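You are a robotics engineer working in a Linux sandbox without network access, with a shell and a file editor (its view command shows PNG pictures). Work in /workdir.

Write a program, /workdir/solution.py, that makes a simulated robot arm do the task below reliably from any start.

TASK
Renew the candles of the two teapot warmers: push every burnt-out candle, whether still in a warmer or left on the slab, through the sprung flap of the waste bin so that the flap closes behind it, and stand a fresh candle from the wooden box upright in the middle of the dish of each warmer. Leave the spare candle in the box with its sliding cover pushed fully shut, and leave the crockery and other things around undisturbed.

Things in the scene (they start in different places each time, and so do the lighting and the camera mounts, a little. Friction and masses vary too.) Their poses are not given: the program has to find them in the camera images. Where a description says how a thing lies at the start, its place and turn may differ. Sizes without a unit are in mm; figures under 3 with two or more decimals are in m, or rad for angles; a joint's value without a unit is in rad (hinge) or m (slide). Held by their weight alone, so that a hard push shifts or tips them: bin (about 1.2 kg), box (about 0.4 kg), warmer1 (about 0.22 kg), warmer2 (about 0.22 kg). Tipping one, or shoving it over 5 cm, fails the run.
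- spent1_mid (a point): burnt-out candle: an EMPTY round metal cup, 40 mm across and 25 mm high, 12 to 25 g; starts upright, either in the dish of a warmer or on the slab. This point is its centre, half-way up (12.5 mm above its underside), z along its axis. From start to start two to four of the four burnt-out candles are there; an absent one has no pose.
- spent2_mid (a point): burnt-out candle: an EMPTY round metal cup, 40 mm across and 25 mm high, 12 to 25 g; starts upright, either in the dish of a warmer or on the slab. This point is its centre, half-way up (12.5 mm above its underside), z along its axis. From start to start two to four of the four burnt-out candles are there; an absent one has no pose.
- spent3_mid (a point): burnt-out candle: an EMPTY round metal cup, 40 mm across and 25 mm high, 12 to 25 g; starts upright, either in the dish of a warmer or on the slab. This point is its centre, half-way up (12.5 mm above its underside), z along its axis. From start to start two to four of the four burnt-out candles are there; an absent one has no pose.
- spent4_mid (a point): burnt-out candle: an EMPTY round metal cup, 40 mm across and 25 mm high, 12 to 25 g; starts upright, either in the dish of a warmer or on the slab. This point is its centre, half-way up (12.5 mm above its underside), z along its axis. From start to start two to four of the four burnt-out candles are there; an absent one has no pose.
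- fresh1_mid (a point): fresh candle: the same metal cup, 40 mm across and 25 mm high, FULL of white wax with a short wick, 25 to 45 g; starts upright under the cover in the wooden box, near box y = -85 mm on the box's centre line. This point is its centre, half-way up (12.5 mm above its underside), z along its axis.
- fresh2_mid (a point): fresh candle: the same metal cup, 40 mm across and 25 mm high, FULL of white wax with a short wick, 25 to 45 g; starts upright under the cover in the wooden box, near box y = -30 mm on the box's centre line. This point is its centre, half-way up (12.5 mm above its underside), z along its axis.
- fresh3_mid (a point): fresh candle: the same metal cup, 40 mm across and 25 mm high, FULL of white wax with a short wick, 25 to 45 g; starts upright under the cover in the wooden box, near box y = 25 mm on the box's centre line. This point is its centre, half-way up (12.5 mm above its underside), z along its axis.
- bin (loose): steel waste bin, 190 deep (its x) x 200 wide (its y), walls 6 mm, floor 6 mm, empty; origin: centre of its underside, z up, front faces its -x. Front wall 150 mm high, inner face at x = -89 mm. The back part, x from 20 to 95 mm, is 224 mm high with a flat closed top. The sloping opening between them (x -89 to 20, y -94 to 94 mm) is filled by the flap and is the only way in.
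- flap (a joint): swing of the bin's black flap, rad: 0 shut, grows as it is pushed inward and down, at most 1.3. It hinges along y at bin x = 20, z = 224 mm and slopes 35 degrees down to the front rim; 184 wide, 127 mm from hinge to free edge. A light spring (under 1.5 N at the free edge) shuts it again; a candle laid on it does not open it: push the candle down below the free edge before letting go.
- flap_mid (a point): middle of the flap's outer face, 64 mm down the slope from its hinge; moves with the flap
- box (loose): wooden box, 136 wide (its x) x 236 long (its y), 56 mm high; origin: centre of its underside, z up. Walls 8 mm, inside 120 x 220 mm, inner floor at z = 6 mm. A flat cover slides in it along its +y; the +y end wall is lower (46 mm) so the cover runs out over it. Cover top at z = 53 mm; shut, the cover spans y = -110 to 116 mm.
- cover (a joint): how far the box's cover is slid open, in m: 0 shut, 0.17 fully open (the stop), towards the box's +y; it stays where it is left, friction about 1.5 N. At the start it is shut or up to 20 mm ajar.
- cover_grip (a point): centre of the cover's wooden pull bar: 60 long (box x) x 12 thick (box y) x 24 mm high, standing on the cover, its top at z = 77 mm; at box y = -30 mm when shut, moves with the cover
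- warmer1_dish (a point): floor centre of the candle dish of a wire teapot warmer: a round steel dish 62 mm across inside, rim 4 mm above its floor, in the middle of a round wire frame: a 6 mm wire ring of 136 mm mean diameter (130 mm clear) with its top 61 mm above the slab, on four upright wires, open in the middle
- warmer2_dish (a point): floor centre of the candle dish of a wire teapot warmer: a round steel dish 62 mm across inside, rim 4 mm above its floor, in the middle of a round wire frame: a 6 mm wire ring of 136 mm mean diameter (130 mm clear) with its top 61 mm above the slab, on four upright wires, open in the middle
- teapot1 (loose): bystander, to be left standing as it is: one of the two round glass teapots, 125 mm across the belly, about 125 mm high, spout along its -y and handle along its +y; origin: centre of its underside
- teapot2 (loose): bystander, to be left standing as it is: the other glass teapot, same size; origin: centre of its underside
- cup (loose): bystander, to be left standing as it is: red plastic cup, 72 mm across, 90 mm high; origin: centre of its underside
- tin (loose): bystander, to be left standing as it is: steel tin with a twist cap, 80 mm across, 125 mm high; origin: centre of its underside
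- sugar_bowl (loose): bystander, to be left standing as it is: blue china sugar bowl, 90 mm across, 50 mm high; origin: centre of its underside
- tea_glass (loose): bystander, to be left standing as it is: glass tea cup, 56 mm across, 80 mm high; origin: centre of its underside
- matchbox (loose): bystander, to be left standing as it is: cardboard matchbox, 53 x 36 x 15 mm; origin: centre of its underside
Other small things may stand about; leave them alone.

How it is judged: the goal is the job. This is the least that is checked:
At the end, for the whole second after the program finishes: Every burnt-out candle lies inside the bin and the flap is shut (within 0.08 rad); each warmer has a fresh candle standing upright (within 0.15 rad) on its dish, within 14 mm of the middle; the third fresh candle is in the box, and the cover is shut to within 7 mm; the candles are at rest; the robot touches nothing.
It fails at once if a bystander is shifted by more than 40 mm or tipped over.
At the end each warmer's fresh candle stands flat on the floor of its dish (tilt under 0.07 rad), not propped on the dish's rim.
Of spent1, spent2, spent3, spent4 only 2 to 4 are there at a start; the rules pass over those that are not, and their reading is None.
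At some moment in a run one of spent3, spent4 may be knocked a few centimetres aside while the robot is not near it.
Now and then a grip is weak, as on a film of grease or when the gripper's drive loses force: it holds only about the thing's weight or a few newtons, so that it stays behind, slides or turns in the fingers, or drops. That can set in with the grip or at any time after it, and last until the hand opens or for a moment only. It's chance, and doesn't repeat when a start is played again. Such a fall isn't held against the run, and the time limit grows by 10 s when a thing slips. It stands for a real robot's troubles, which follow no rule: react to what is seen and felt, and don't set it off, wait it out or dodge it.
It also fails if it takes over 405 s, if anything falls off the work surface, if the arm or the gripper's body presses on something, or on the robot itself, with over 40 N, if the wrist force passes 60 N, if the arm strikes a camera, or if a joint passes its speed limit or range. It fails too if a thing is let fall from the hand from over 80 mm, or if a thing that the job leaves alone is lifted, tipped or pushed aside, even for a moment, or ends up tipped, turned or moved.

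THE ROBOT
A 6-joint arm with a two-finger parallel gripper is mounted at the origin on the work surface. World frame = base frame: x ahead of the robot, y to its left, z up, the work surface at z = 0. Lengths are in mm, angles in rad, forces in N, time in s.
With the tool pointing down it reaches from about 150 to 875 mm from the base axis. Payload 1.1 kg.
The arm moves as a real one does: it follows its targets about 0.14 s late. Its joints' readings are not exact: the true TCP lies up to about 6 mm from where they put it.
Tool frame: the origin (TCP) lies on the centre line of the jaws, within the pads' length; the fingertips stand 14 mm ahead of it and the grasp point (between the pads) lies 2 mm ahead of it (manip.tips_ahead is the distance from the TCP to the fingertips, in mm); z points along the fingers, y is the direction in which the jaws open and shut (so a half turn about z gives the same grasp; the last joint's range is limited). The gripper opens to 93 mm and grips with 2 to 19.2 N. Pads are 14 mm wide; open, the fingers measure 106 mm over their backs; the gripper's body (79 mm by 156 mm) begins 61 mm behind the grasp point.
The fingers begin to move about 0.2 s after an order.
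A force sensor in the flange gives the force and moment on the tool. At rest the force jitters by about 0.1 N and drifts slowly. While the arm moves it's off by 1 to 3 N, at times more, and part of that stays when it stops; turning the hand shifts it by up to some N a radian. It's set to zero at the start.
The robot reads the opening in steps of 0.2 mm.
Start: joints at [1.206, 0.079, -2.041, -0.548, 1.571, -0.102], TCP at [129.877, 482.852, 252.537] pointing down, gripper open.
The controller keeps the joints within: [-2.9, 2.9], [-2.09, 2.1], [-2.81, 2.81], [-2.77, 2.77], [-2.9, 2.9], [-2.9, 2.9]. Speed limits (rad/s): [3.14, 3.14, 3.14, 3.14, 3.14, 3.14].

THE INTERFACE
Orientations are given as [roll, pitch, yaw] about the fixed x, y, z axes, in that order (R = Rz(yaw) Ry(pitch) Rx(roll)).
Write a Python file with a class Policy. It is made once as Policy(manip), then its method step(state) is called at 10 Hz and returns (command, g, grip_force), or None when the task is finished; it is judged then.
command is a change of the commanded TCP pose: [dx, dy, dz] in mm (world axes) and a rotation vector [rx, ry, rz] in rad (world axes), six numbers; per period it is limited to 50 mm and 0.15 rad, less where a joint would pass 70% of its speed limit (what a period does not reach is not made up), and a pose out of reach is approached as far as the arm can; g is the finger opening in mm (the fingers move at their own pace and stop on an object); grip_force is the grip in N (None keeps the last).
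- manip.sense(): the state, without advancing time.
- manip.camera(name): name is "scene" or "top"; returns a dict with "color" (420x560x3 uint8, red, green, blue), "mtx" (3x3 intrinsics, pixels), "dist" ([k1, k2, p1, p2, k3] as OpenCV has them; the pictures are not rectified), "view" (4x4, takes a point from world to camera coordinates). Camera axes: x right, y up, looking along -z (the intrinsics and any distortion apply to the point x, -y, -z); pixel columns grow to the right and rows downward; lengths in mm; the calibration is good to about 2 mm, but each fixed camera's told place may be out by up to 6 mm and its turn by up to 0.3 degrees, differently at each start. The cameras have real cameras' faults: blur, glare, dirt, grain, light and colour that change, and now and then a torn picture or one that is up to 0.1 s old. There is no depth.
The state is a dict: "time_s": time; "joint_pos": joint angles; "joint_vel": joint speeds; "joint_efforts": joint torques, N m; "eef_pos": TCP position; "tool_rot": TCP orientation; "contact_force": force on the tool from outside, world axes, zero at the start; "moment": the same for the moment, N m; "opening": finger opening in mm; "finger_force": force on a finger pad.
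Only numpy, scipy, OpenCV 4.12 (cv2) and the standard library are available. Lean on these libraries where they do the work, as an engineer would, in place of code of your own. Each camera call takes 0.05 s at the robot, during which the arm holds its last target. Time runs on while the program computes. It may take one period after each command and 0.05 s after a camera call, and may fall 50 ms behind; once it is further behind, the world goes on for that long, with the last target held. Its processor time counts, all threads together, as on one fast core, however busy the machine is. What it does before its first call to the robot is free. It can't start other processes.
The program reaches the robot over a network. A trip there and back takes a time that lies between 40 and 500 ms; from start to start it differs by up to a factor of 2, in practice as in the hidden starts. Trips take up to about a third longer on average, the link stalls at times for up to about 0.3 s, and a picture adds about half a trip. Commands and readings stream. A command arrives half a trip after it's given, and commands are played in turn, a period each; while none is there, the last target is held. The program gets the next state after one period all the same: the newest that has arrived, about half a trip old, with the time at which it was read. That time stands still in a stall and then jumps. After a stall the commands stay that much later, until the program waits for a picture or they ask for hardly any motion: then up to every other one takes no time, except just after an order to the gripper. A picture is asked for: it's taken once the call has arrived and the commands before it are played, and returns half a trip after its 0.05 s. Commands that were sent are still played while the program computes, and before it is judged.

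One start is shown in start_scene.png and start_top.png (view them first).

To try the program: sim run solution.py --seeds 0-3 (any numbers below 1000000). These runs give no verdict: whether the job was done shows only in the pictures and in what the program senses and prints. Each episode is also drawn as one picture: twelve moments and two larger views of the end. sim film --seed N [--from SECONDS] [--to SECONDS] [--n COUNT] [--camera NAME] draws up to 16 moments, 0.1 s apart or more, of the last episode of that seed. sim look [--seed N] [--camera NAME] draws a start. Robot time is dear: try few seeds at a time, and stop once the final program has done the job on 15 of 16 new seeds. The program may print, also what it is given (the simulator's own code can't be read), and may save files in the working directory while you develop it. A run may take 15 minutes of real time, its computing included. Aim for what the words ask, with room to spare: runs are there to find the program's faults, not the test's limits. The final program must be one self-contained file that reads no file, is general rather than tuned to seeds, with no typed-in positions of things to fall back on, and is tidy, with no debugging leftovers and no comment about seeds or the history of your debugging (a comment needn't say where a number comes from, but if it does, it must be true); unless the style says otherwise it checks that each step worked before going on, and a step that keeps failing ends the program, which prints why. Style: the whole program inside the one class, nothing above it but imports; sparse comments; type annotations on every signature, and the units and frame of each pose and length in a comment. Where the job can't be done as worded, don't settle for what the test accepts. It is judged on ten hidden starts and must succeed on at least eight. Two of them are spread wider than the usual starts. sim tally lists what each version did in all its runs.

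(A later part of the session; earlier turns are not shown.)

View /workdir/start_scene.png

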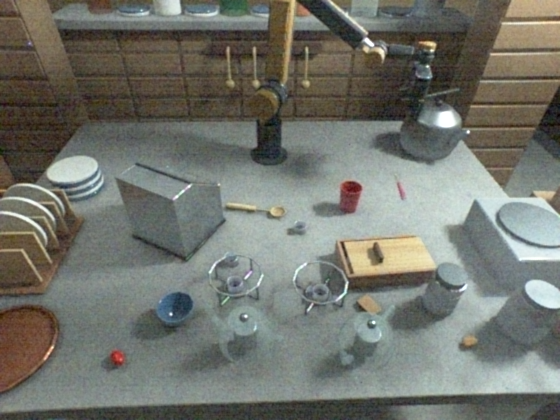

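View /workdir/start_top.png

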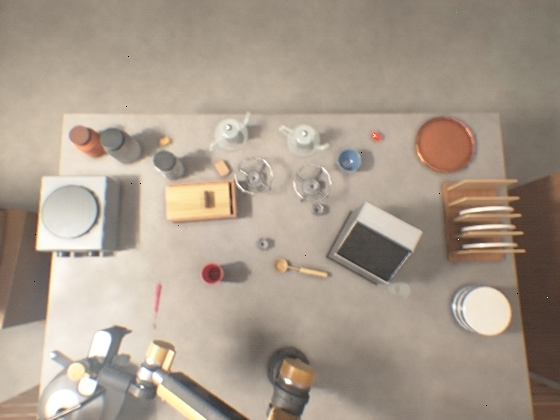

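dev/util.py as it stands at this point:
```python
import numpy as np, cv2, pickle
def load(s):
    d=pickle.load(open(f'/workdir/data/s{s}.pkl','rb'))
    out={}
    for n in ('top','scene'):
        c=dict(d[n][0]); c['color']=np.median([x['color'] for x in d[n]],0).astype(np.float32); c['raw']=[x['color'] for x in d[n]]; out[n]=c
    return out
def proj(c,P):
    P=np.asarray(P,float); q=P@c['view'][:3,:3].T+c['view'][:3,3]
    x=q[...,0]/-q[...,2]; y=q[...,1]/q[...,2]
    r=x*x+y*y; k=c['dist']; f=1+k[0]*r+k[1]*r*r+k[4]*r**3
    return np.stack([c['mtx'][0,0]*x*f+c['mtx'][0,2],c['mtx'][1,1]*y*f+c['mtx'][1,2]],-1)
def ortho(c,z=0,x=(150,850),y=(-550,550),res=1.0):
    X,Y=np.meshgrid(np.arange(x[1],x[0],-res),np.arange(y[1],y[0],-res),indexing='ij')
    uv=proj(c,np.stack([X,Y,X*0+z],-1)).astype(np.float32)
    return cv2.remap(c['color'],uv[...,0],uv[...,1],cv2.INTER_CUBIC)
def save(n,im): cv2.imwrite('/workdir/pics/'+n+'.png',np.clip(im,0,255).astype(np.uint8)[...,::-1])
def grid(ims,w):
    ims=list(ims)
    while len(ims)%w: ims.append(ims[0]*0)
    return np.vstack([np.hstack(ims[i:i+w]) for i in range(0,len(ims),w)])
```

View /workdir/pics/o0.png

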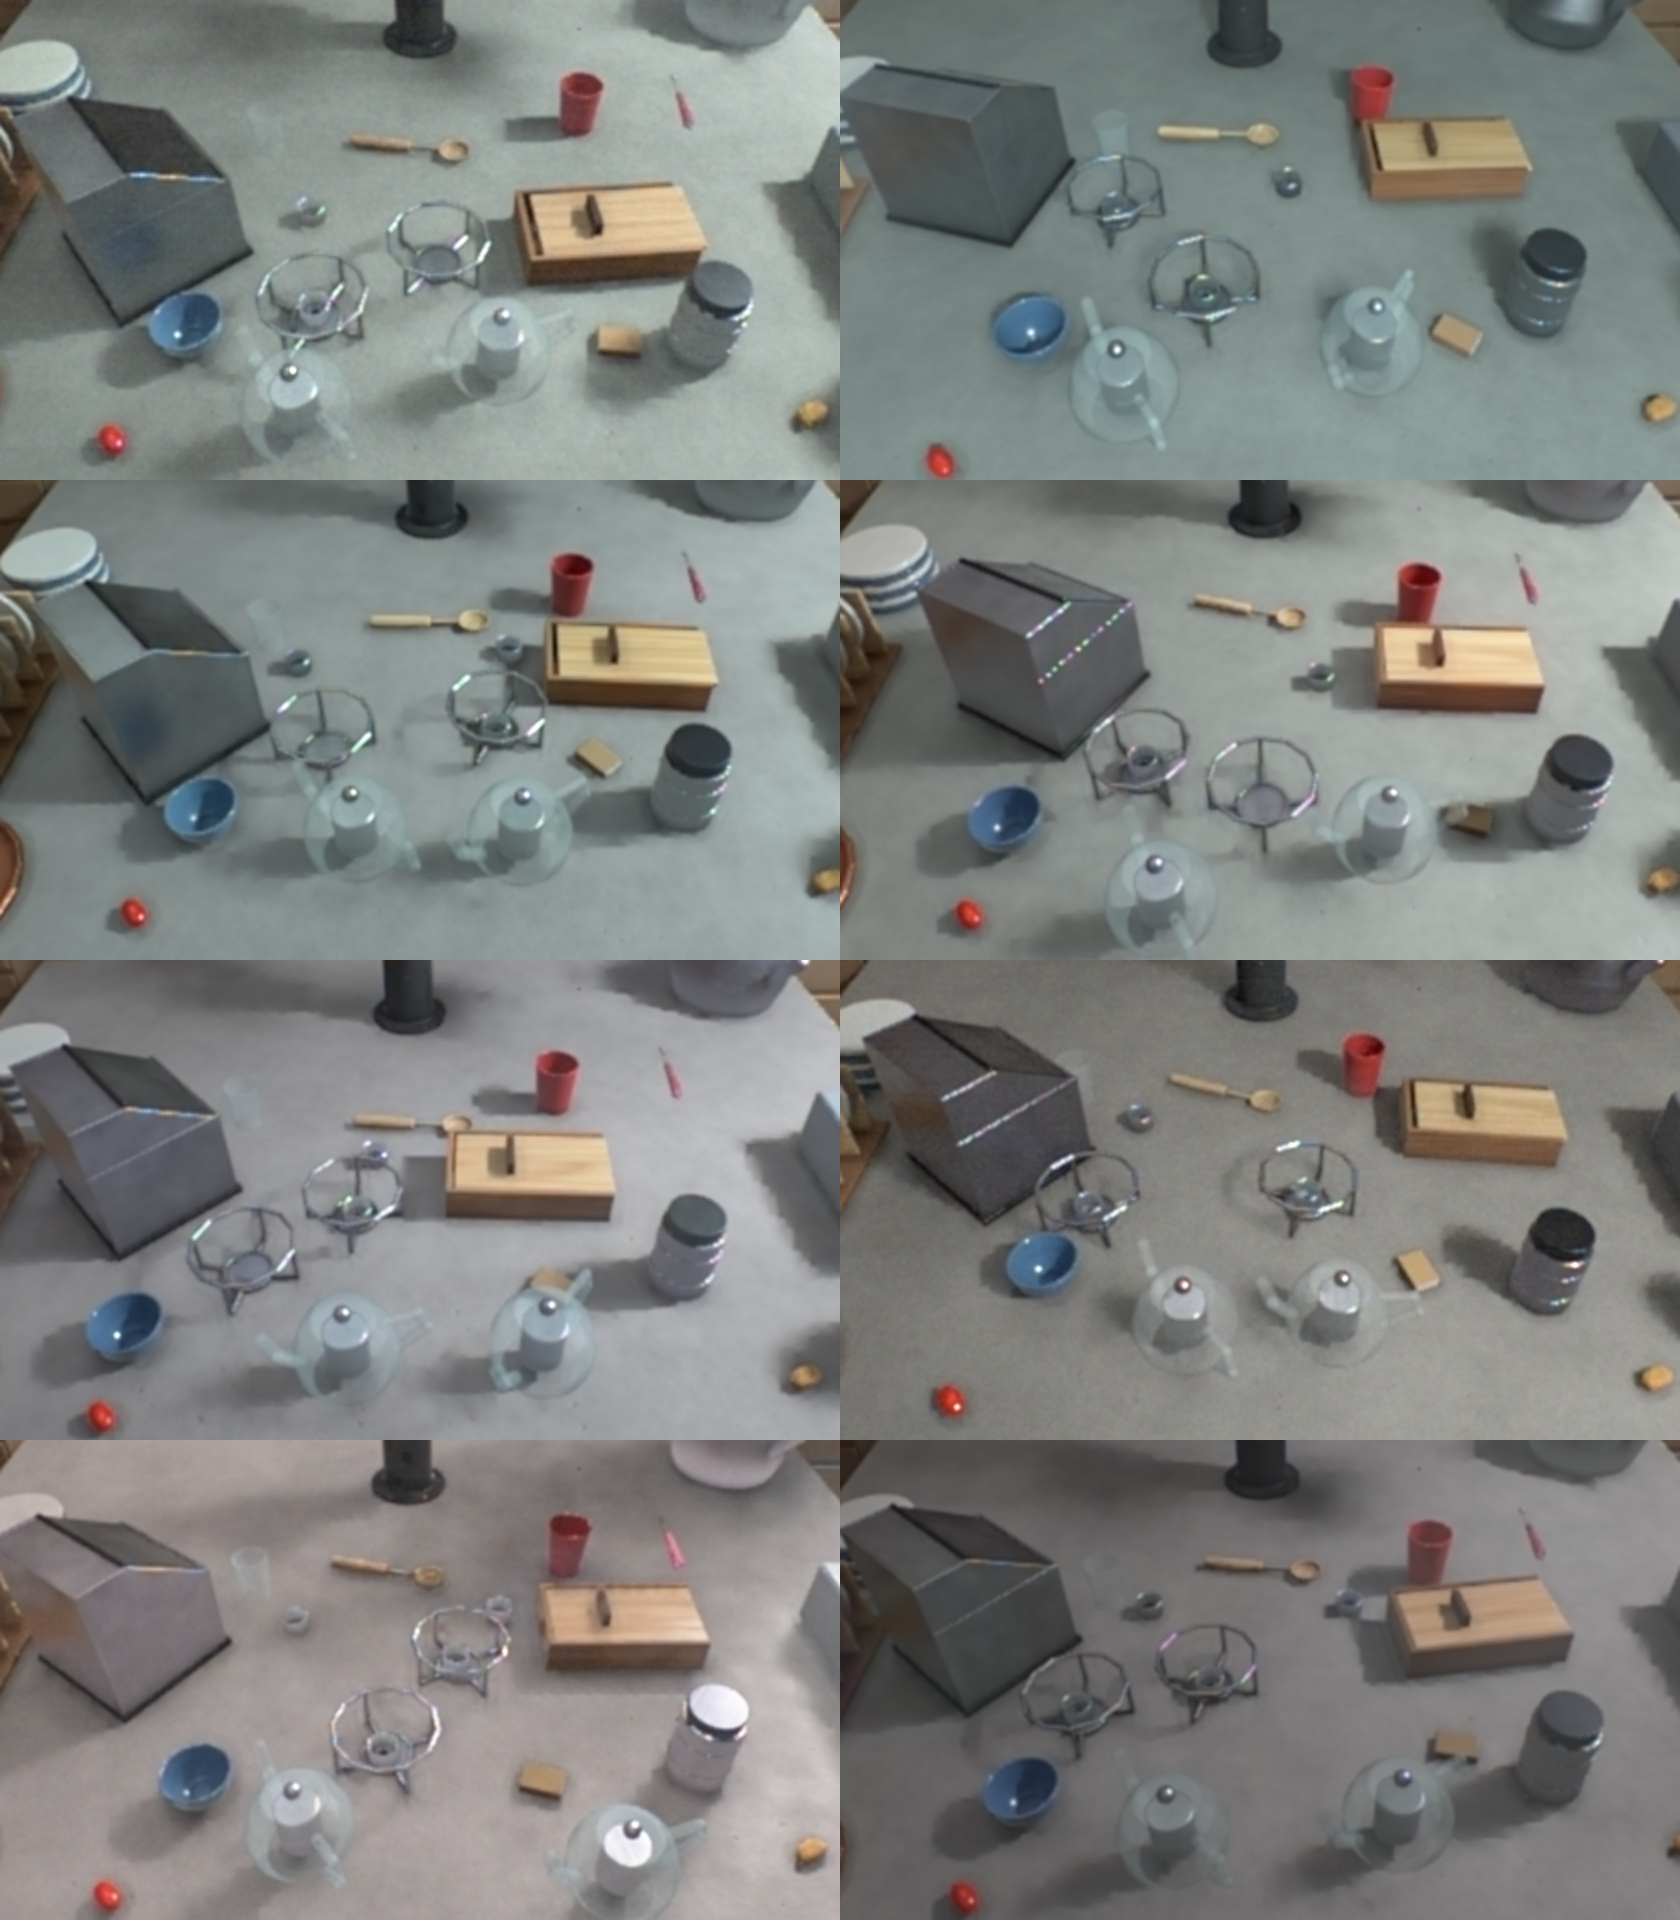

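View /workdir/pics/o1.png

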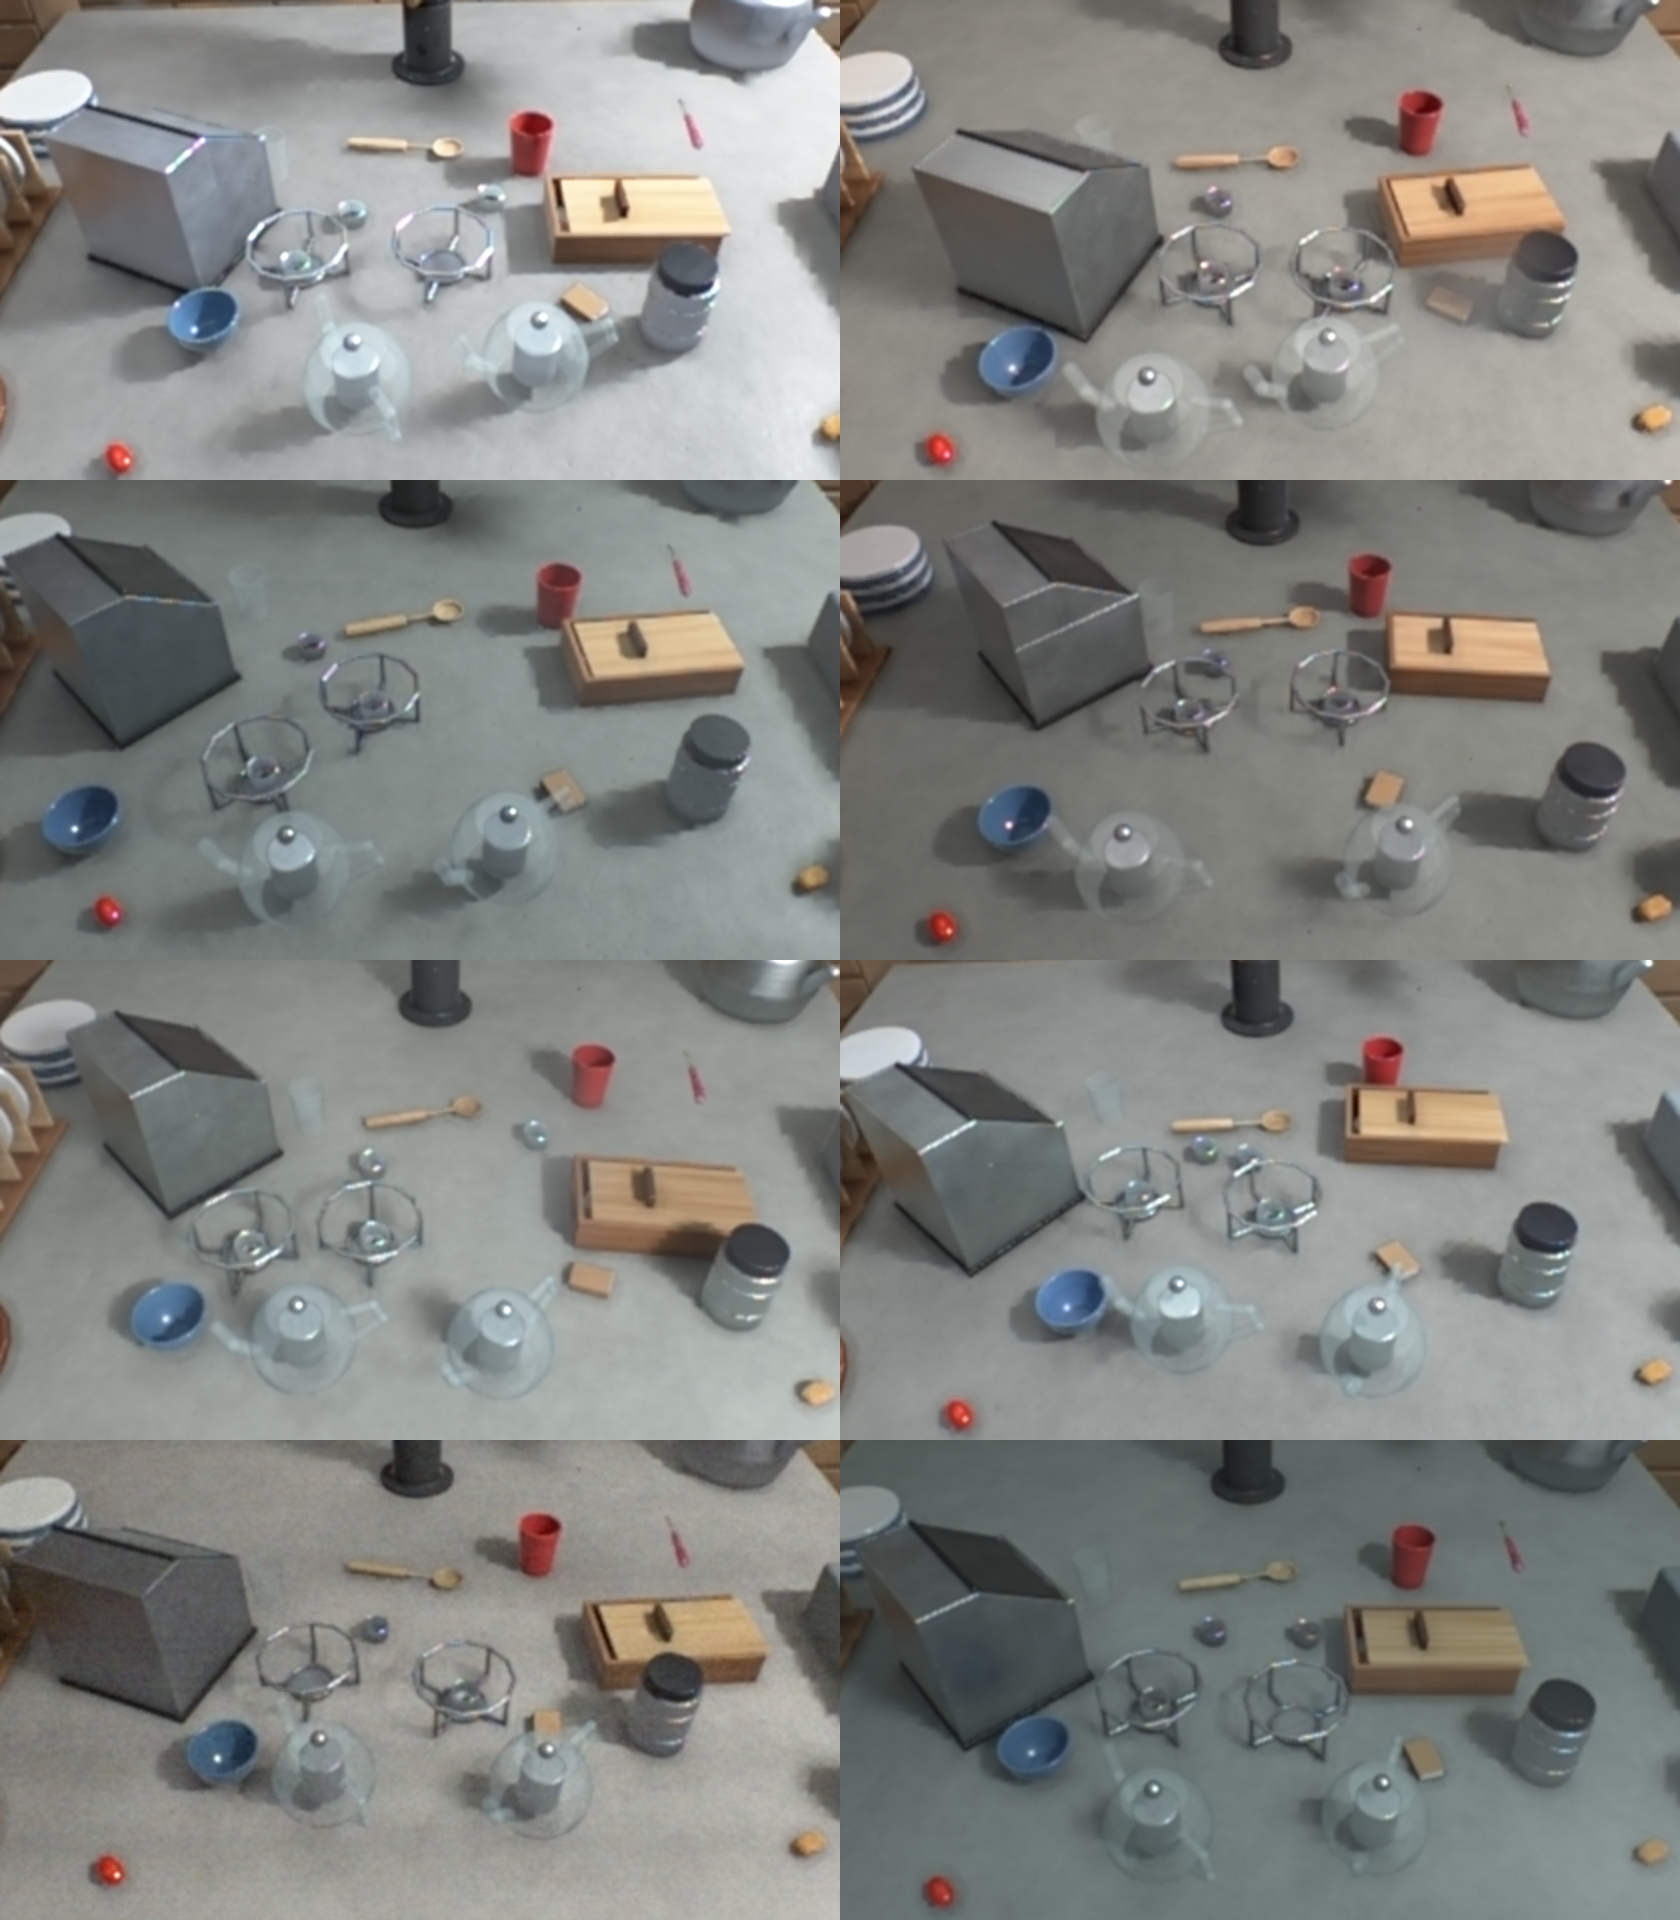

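```bash
cd /workdir; cat > dev/probe.py <<'E'
import numpy as np, pickle, time
from scipy.spatial.transform import Rotation as Rot
class Policy:
    def __init__(self, manip):
        self.m=manip; self.gen=None; self.g=93; self.log=[]; self.pics=[]
    def step(self, s):
        self.s=s
        if self.gen is None:
            self.p=np.array(s['eef_pos']); self.R=Rot.from_euler('xyz',s['tool_rot']); self.gen=self.run()
        c=next(self.gen,None)
        self.log.append((s,self.p.copy(),self.g))
        if c is None:
            pickle.dump((self.log,self.pics),open('data/probe.pkl','wb')); return None
        return c,self.g,10
    def move(self,p,yaw,v=200,pitch=0):
        p=np.array(p,float);R=Rot.from_euler('xyz',[np.pi,pitch,yaw]);d=p-self.p;r=(R*self.R.inv()).as_rotvec()
        n=int(np.ceil(15*max(np.linalg.norm(d)/v,np.linalg.norm(r)/1.2,.1)))
        u=np.linspace(0,1,n+1);u=u*u*(3-2*u)
        for k in np.diff(u):
            self.p=self.p+d*k
            yield np.r_[d*k,r*k]
        self.R=R
    def wait(self,n):
        for i in range(n): yield np.zeros(6)
    def snap(self,tag):
        yield from self.wait(8)
        self.pics.append((tag,self.s,{n:[self.m.camera(n) for i in range(2)] for n in('top','scene')}))
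        print(tag,self.s['time_s'],self.p.round(1),(self.s['eef_pos']-self.p).round(2),self.s['tool_rot'].round(3),self.s['contact_force'].round(2),self.s['opening'],self.s['joint_pos'].round(2))
    def run(self):
        yield from self.snap('bg')
        yield from self.move([400,50,250],0)
        yield from self.move([440,50,60],0)
        yield from self.snap('open')
        self.g=0
        yield from self.wait(8)
        yield from self.snap('shut')
        yield from self.move([440,50,26],0)
        yield from self.wait(8)
        f0=self.s['contact_force'][2]
        for i in range(60):
            print(round(self.s['time_s'],2),self.p[2].round(1),self.s['eef_pos'].round(2),self.s['contact_force'].round(2))
            if self.s['contact_force'][2]-f0>4: break
            self.p[2]-=.5
            yield np.array([0,0,-.5,0,0,0])
        for i in range(10):
            print(round(self.s['time_s'],2),self.p[2].round(1),self.s['eef_pos'].round(2),self.s['contact_force'].round(2))
            yield np.zeros(6)
        self.g=93
        yield from self.move([440,50,100],0)
        yield from self.move([440,50,100],np.pi/2)
        yield from self.snap('side')
        yield from self.move([600,0,350],0)
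        yield from self.move([800,0,400],0)
        yield from self.snap('near')
        yield from self.move([800,0,400],np.pi/2)
        yield from self.snap('near side')
E
sim run dev/probe.py --seeds 0; cd dev; python3 - <<'E'
from util import *
log,pics=pickle.load(open('../data/probe.pkl','rb'))
ims=[]
for tag,s,d in pics[1:]:
  for n in('scene','top'):
    c=d[n][0]; im=np.mean([x['color'] for x in d[n]],0); uv=proj(c,s['eef_pos']+[0,0,60]); 
    h=50 if 'near' not in tag else 100
    a=cv2.resize(cv2.getRectSubPix(im.astype(np.float32),(2*h,2*h),tuple(uv)),(480,480),interpolation=cv2.INTER_CUBIC)
    for dz in(-14,59):
        q=(proj(c,s['eef_pos']+[0,0,dz])-uv)*240/h+240; cv2.circle(a,tuple(q.astype(int)),2,(255,0,0),-1)
    ims.append(a)
save('o0',grid(ims,4))
E
```

View /workdir/pics/o0.png

```text
seed 0: ran (36.0 s)
  peaks (forces smoothed over 0.04 s; joint_speed as a share of its limit): {'wrist_N': 40.07, 'joint_speed': 0.37}
  printed:
    bg 0.6833 [129.7 482.3 251.6] [-0.   -0.   -0.01] [-3.141e+00  3.000e-03  1.308e+00] [-0.04 -0.25  0.12] 92.91000000000001 [ 1.21  0.08 -2.04 -0.55  1.57 -0.1 ]
    open 8.575 [440.  50.  60.] [0.31 0.53 1.22] [ 3.141e+00 -3.000e-03 -0.000e+00] [ 5.85 -7.54  0.44] 92.91000000000001 [-0.    0.43 -2.36 -1.23  1.57 -0.  ]
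    shut 11.8167 [440.  50.  60.] [0.37 0.53 1.04] [ 3.141e+00 -3.000e-03 -0.000e+00] [ 5.87 -7.43  0.06] 0.57 [-0.    0.43 -2.36 -1.23  1.57 -0.  ]
    14.59 26.0 [440.46  50.53  27.26] [ 6.09 -7.42 -0.1 ]
    14.68 25.5 [440.47  50.53  27.27] [ 5.98 -7.5  -0.01]
    14.79 25.0 [440.47  50.53  27.27] [ 6.01 -7.69  0.03]
    14.9 24.5 [440.47  50.53  27.27] [ 5.93 -7.7   0.11]
    14.97 24.0 [440.43  50.53  27.12] [ 5.99 -7.56  0.27]
    15.1 23.5 [440.28  50.53  26.43] [ 6.04 -7.2   0.5 ]
    15.19 23.0 [440.18  50.53  25.9 ] [ 6.   -7.35  0.58]
    15.29 22.5 [440.12  50.53  25.36] [ 6.06 -7.46  0.36]
    15.41 22.0 [440.03  50.53  24.75] [ 6.01 -7.95  0.29]
    15.5 21.5 [440.04  50.53  24.3 ] [ 5.94 -7.94  0.14]
    15.6 21.0 [440.18  50.52  23.87] [ 6.18 -8.26  0.18]
    15.7 20.5 [440.2   50.53  23.38] [ 6.68 -7.36  0.19]
    15.8 20.0 [440.21  50.53  22.88] [ 6.63 -7.12 -0.27]
    15.9 19.5 [440.22  50.53  22.38] [ 6.38 -7.06 -0.12]
    16.0 19.0 [440.22  50.53  21.88] [ 6.37 -6.77  0.16]
    16.1 18.5 [440.22  50.53  21.39] [ 6.64 -6.69  0.19]
    16.2 18.0 [440.22  50.53  20.91] [ 6.37 -7.13 -0.14]
    16.3 17.5 [440.23  50.53  20.43] [ 6.3  -7.22  0.1 ]
    16.4 17.0 [440.23  50.52  19.93] [ 5.54 -7.3   0.26]
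    16.48 16.5 [440.22  50.53  19.51] [ 6.49 -7.09  0.06]
    16.59 16.0 [440.23  50.53  18.97] [ 6.33 -7.07 -0.07]
    16.7 15.5 [440.21  50.53  18.51] [ 6.07 -6.71 -0.09]
    16.8 15.0 [440.24  50.53  18.13] [ 6.43 -6.83 -0.19]
    16.89 14.5 [440.24  50.54  17.69] [ 6.82 -7.31 -0.02]
    17.0 14.0 [440.22  50.53  17.14] [ 6.55 -7.65  0.03]
    17.09 13.5 [440.23  50.53  16.68] [ 6.59 -7.24  0.78]
    17.2 13.0 [440.28  50.53  16.54] [-1.11 -7.61 11.52]
    17.2 13.0 [440.28  50.53  16.54] [-1.11 -7.61 11.52]
    17.27 13.0 [440.29  50.53  16.51] [-4.18 -7.53 16.17]
    17.38 13.0 [440.29  50.53  16.47] [-7.5  -8.   22.64]
    17.5 13.0 [440.3   50.53  16.42] [-11.74  -8.48  29.41]
    17.59 13.0 [440.29  50.54  16.39] [-13.99  -8.34  33.46]
    17.69 13.0 [440.29  50.54  16.39] [-14.46  -8.64  33.88]
    17.77 13.0 [440.28  50.54  16.39] [-14.37  -8.56  34.08]
    17.89 13.0 [440.29  50.54  16.39] [-14.68  -8.44  34.08]
    17.99 13.0 [440.28  50.54  16.39] [-14.51  -8.52  34.11]
    18.1 13.0 [440.29  50.54  16.39] [-14.44  -8.72  33.93]
    side 21.6917 [440.  50. 100.] [0.17 0.62 0.86] [ 3.142e+00 -3.000e-03  1.571e+00] [-2.49  1.06 -0.7 ] 92.91000000000001 [-0.    0.3  -2.35 -1.08  1.57 -1.57]
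    near 28.1917 [800.   0. 400.] [0.14 0.19 0.92] [ 3.141e+00 -2.000e-03 -1.000e-03] [ 5.75 -7.36 -0.4 ] 92.91000000000001 [-0.06  0.8  -0.57  0.19  1.57 -0.06]
    near side 32.7833 [800.   0. 400.] [0.21 1.04 0.96] [ 3.141e+00 -2.000e-03  1.571e+00] [-2.91 -0.61  0.04] 92.91000000000001 [-0.06  0.81 -0.57  0.2   1.57 -1.63]
seed 0 drawn, picture: /workdir/pics/film_17_0.png
1 run
```

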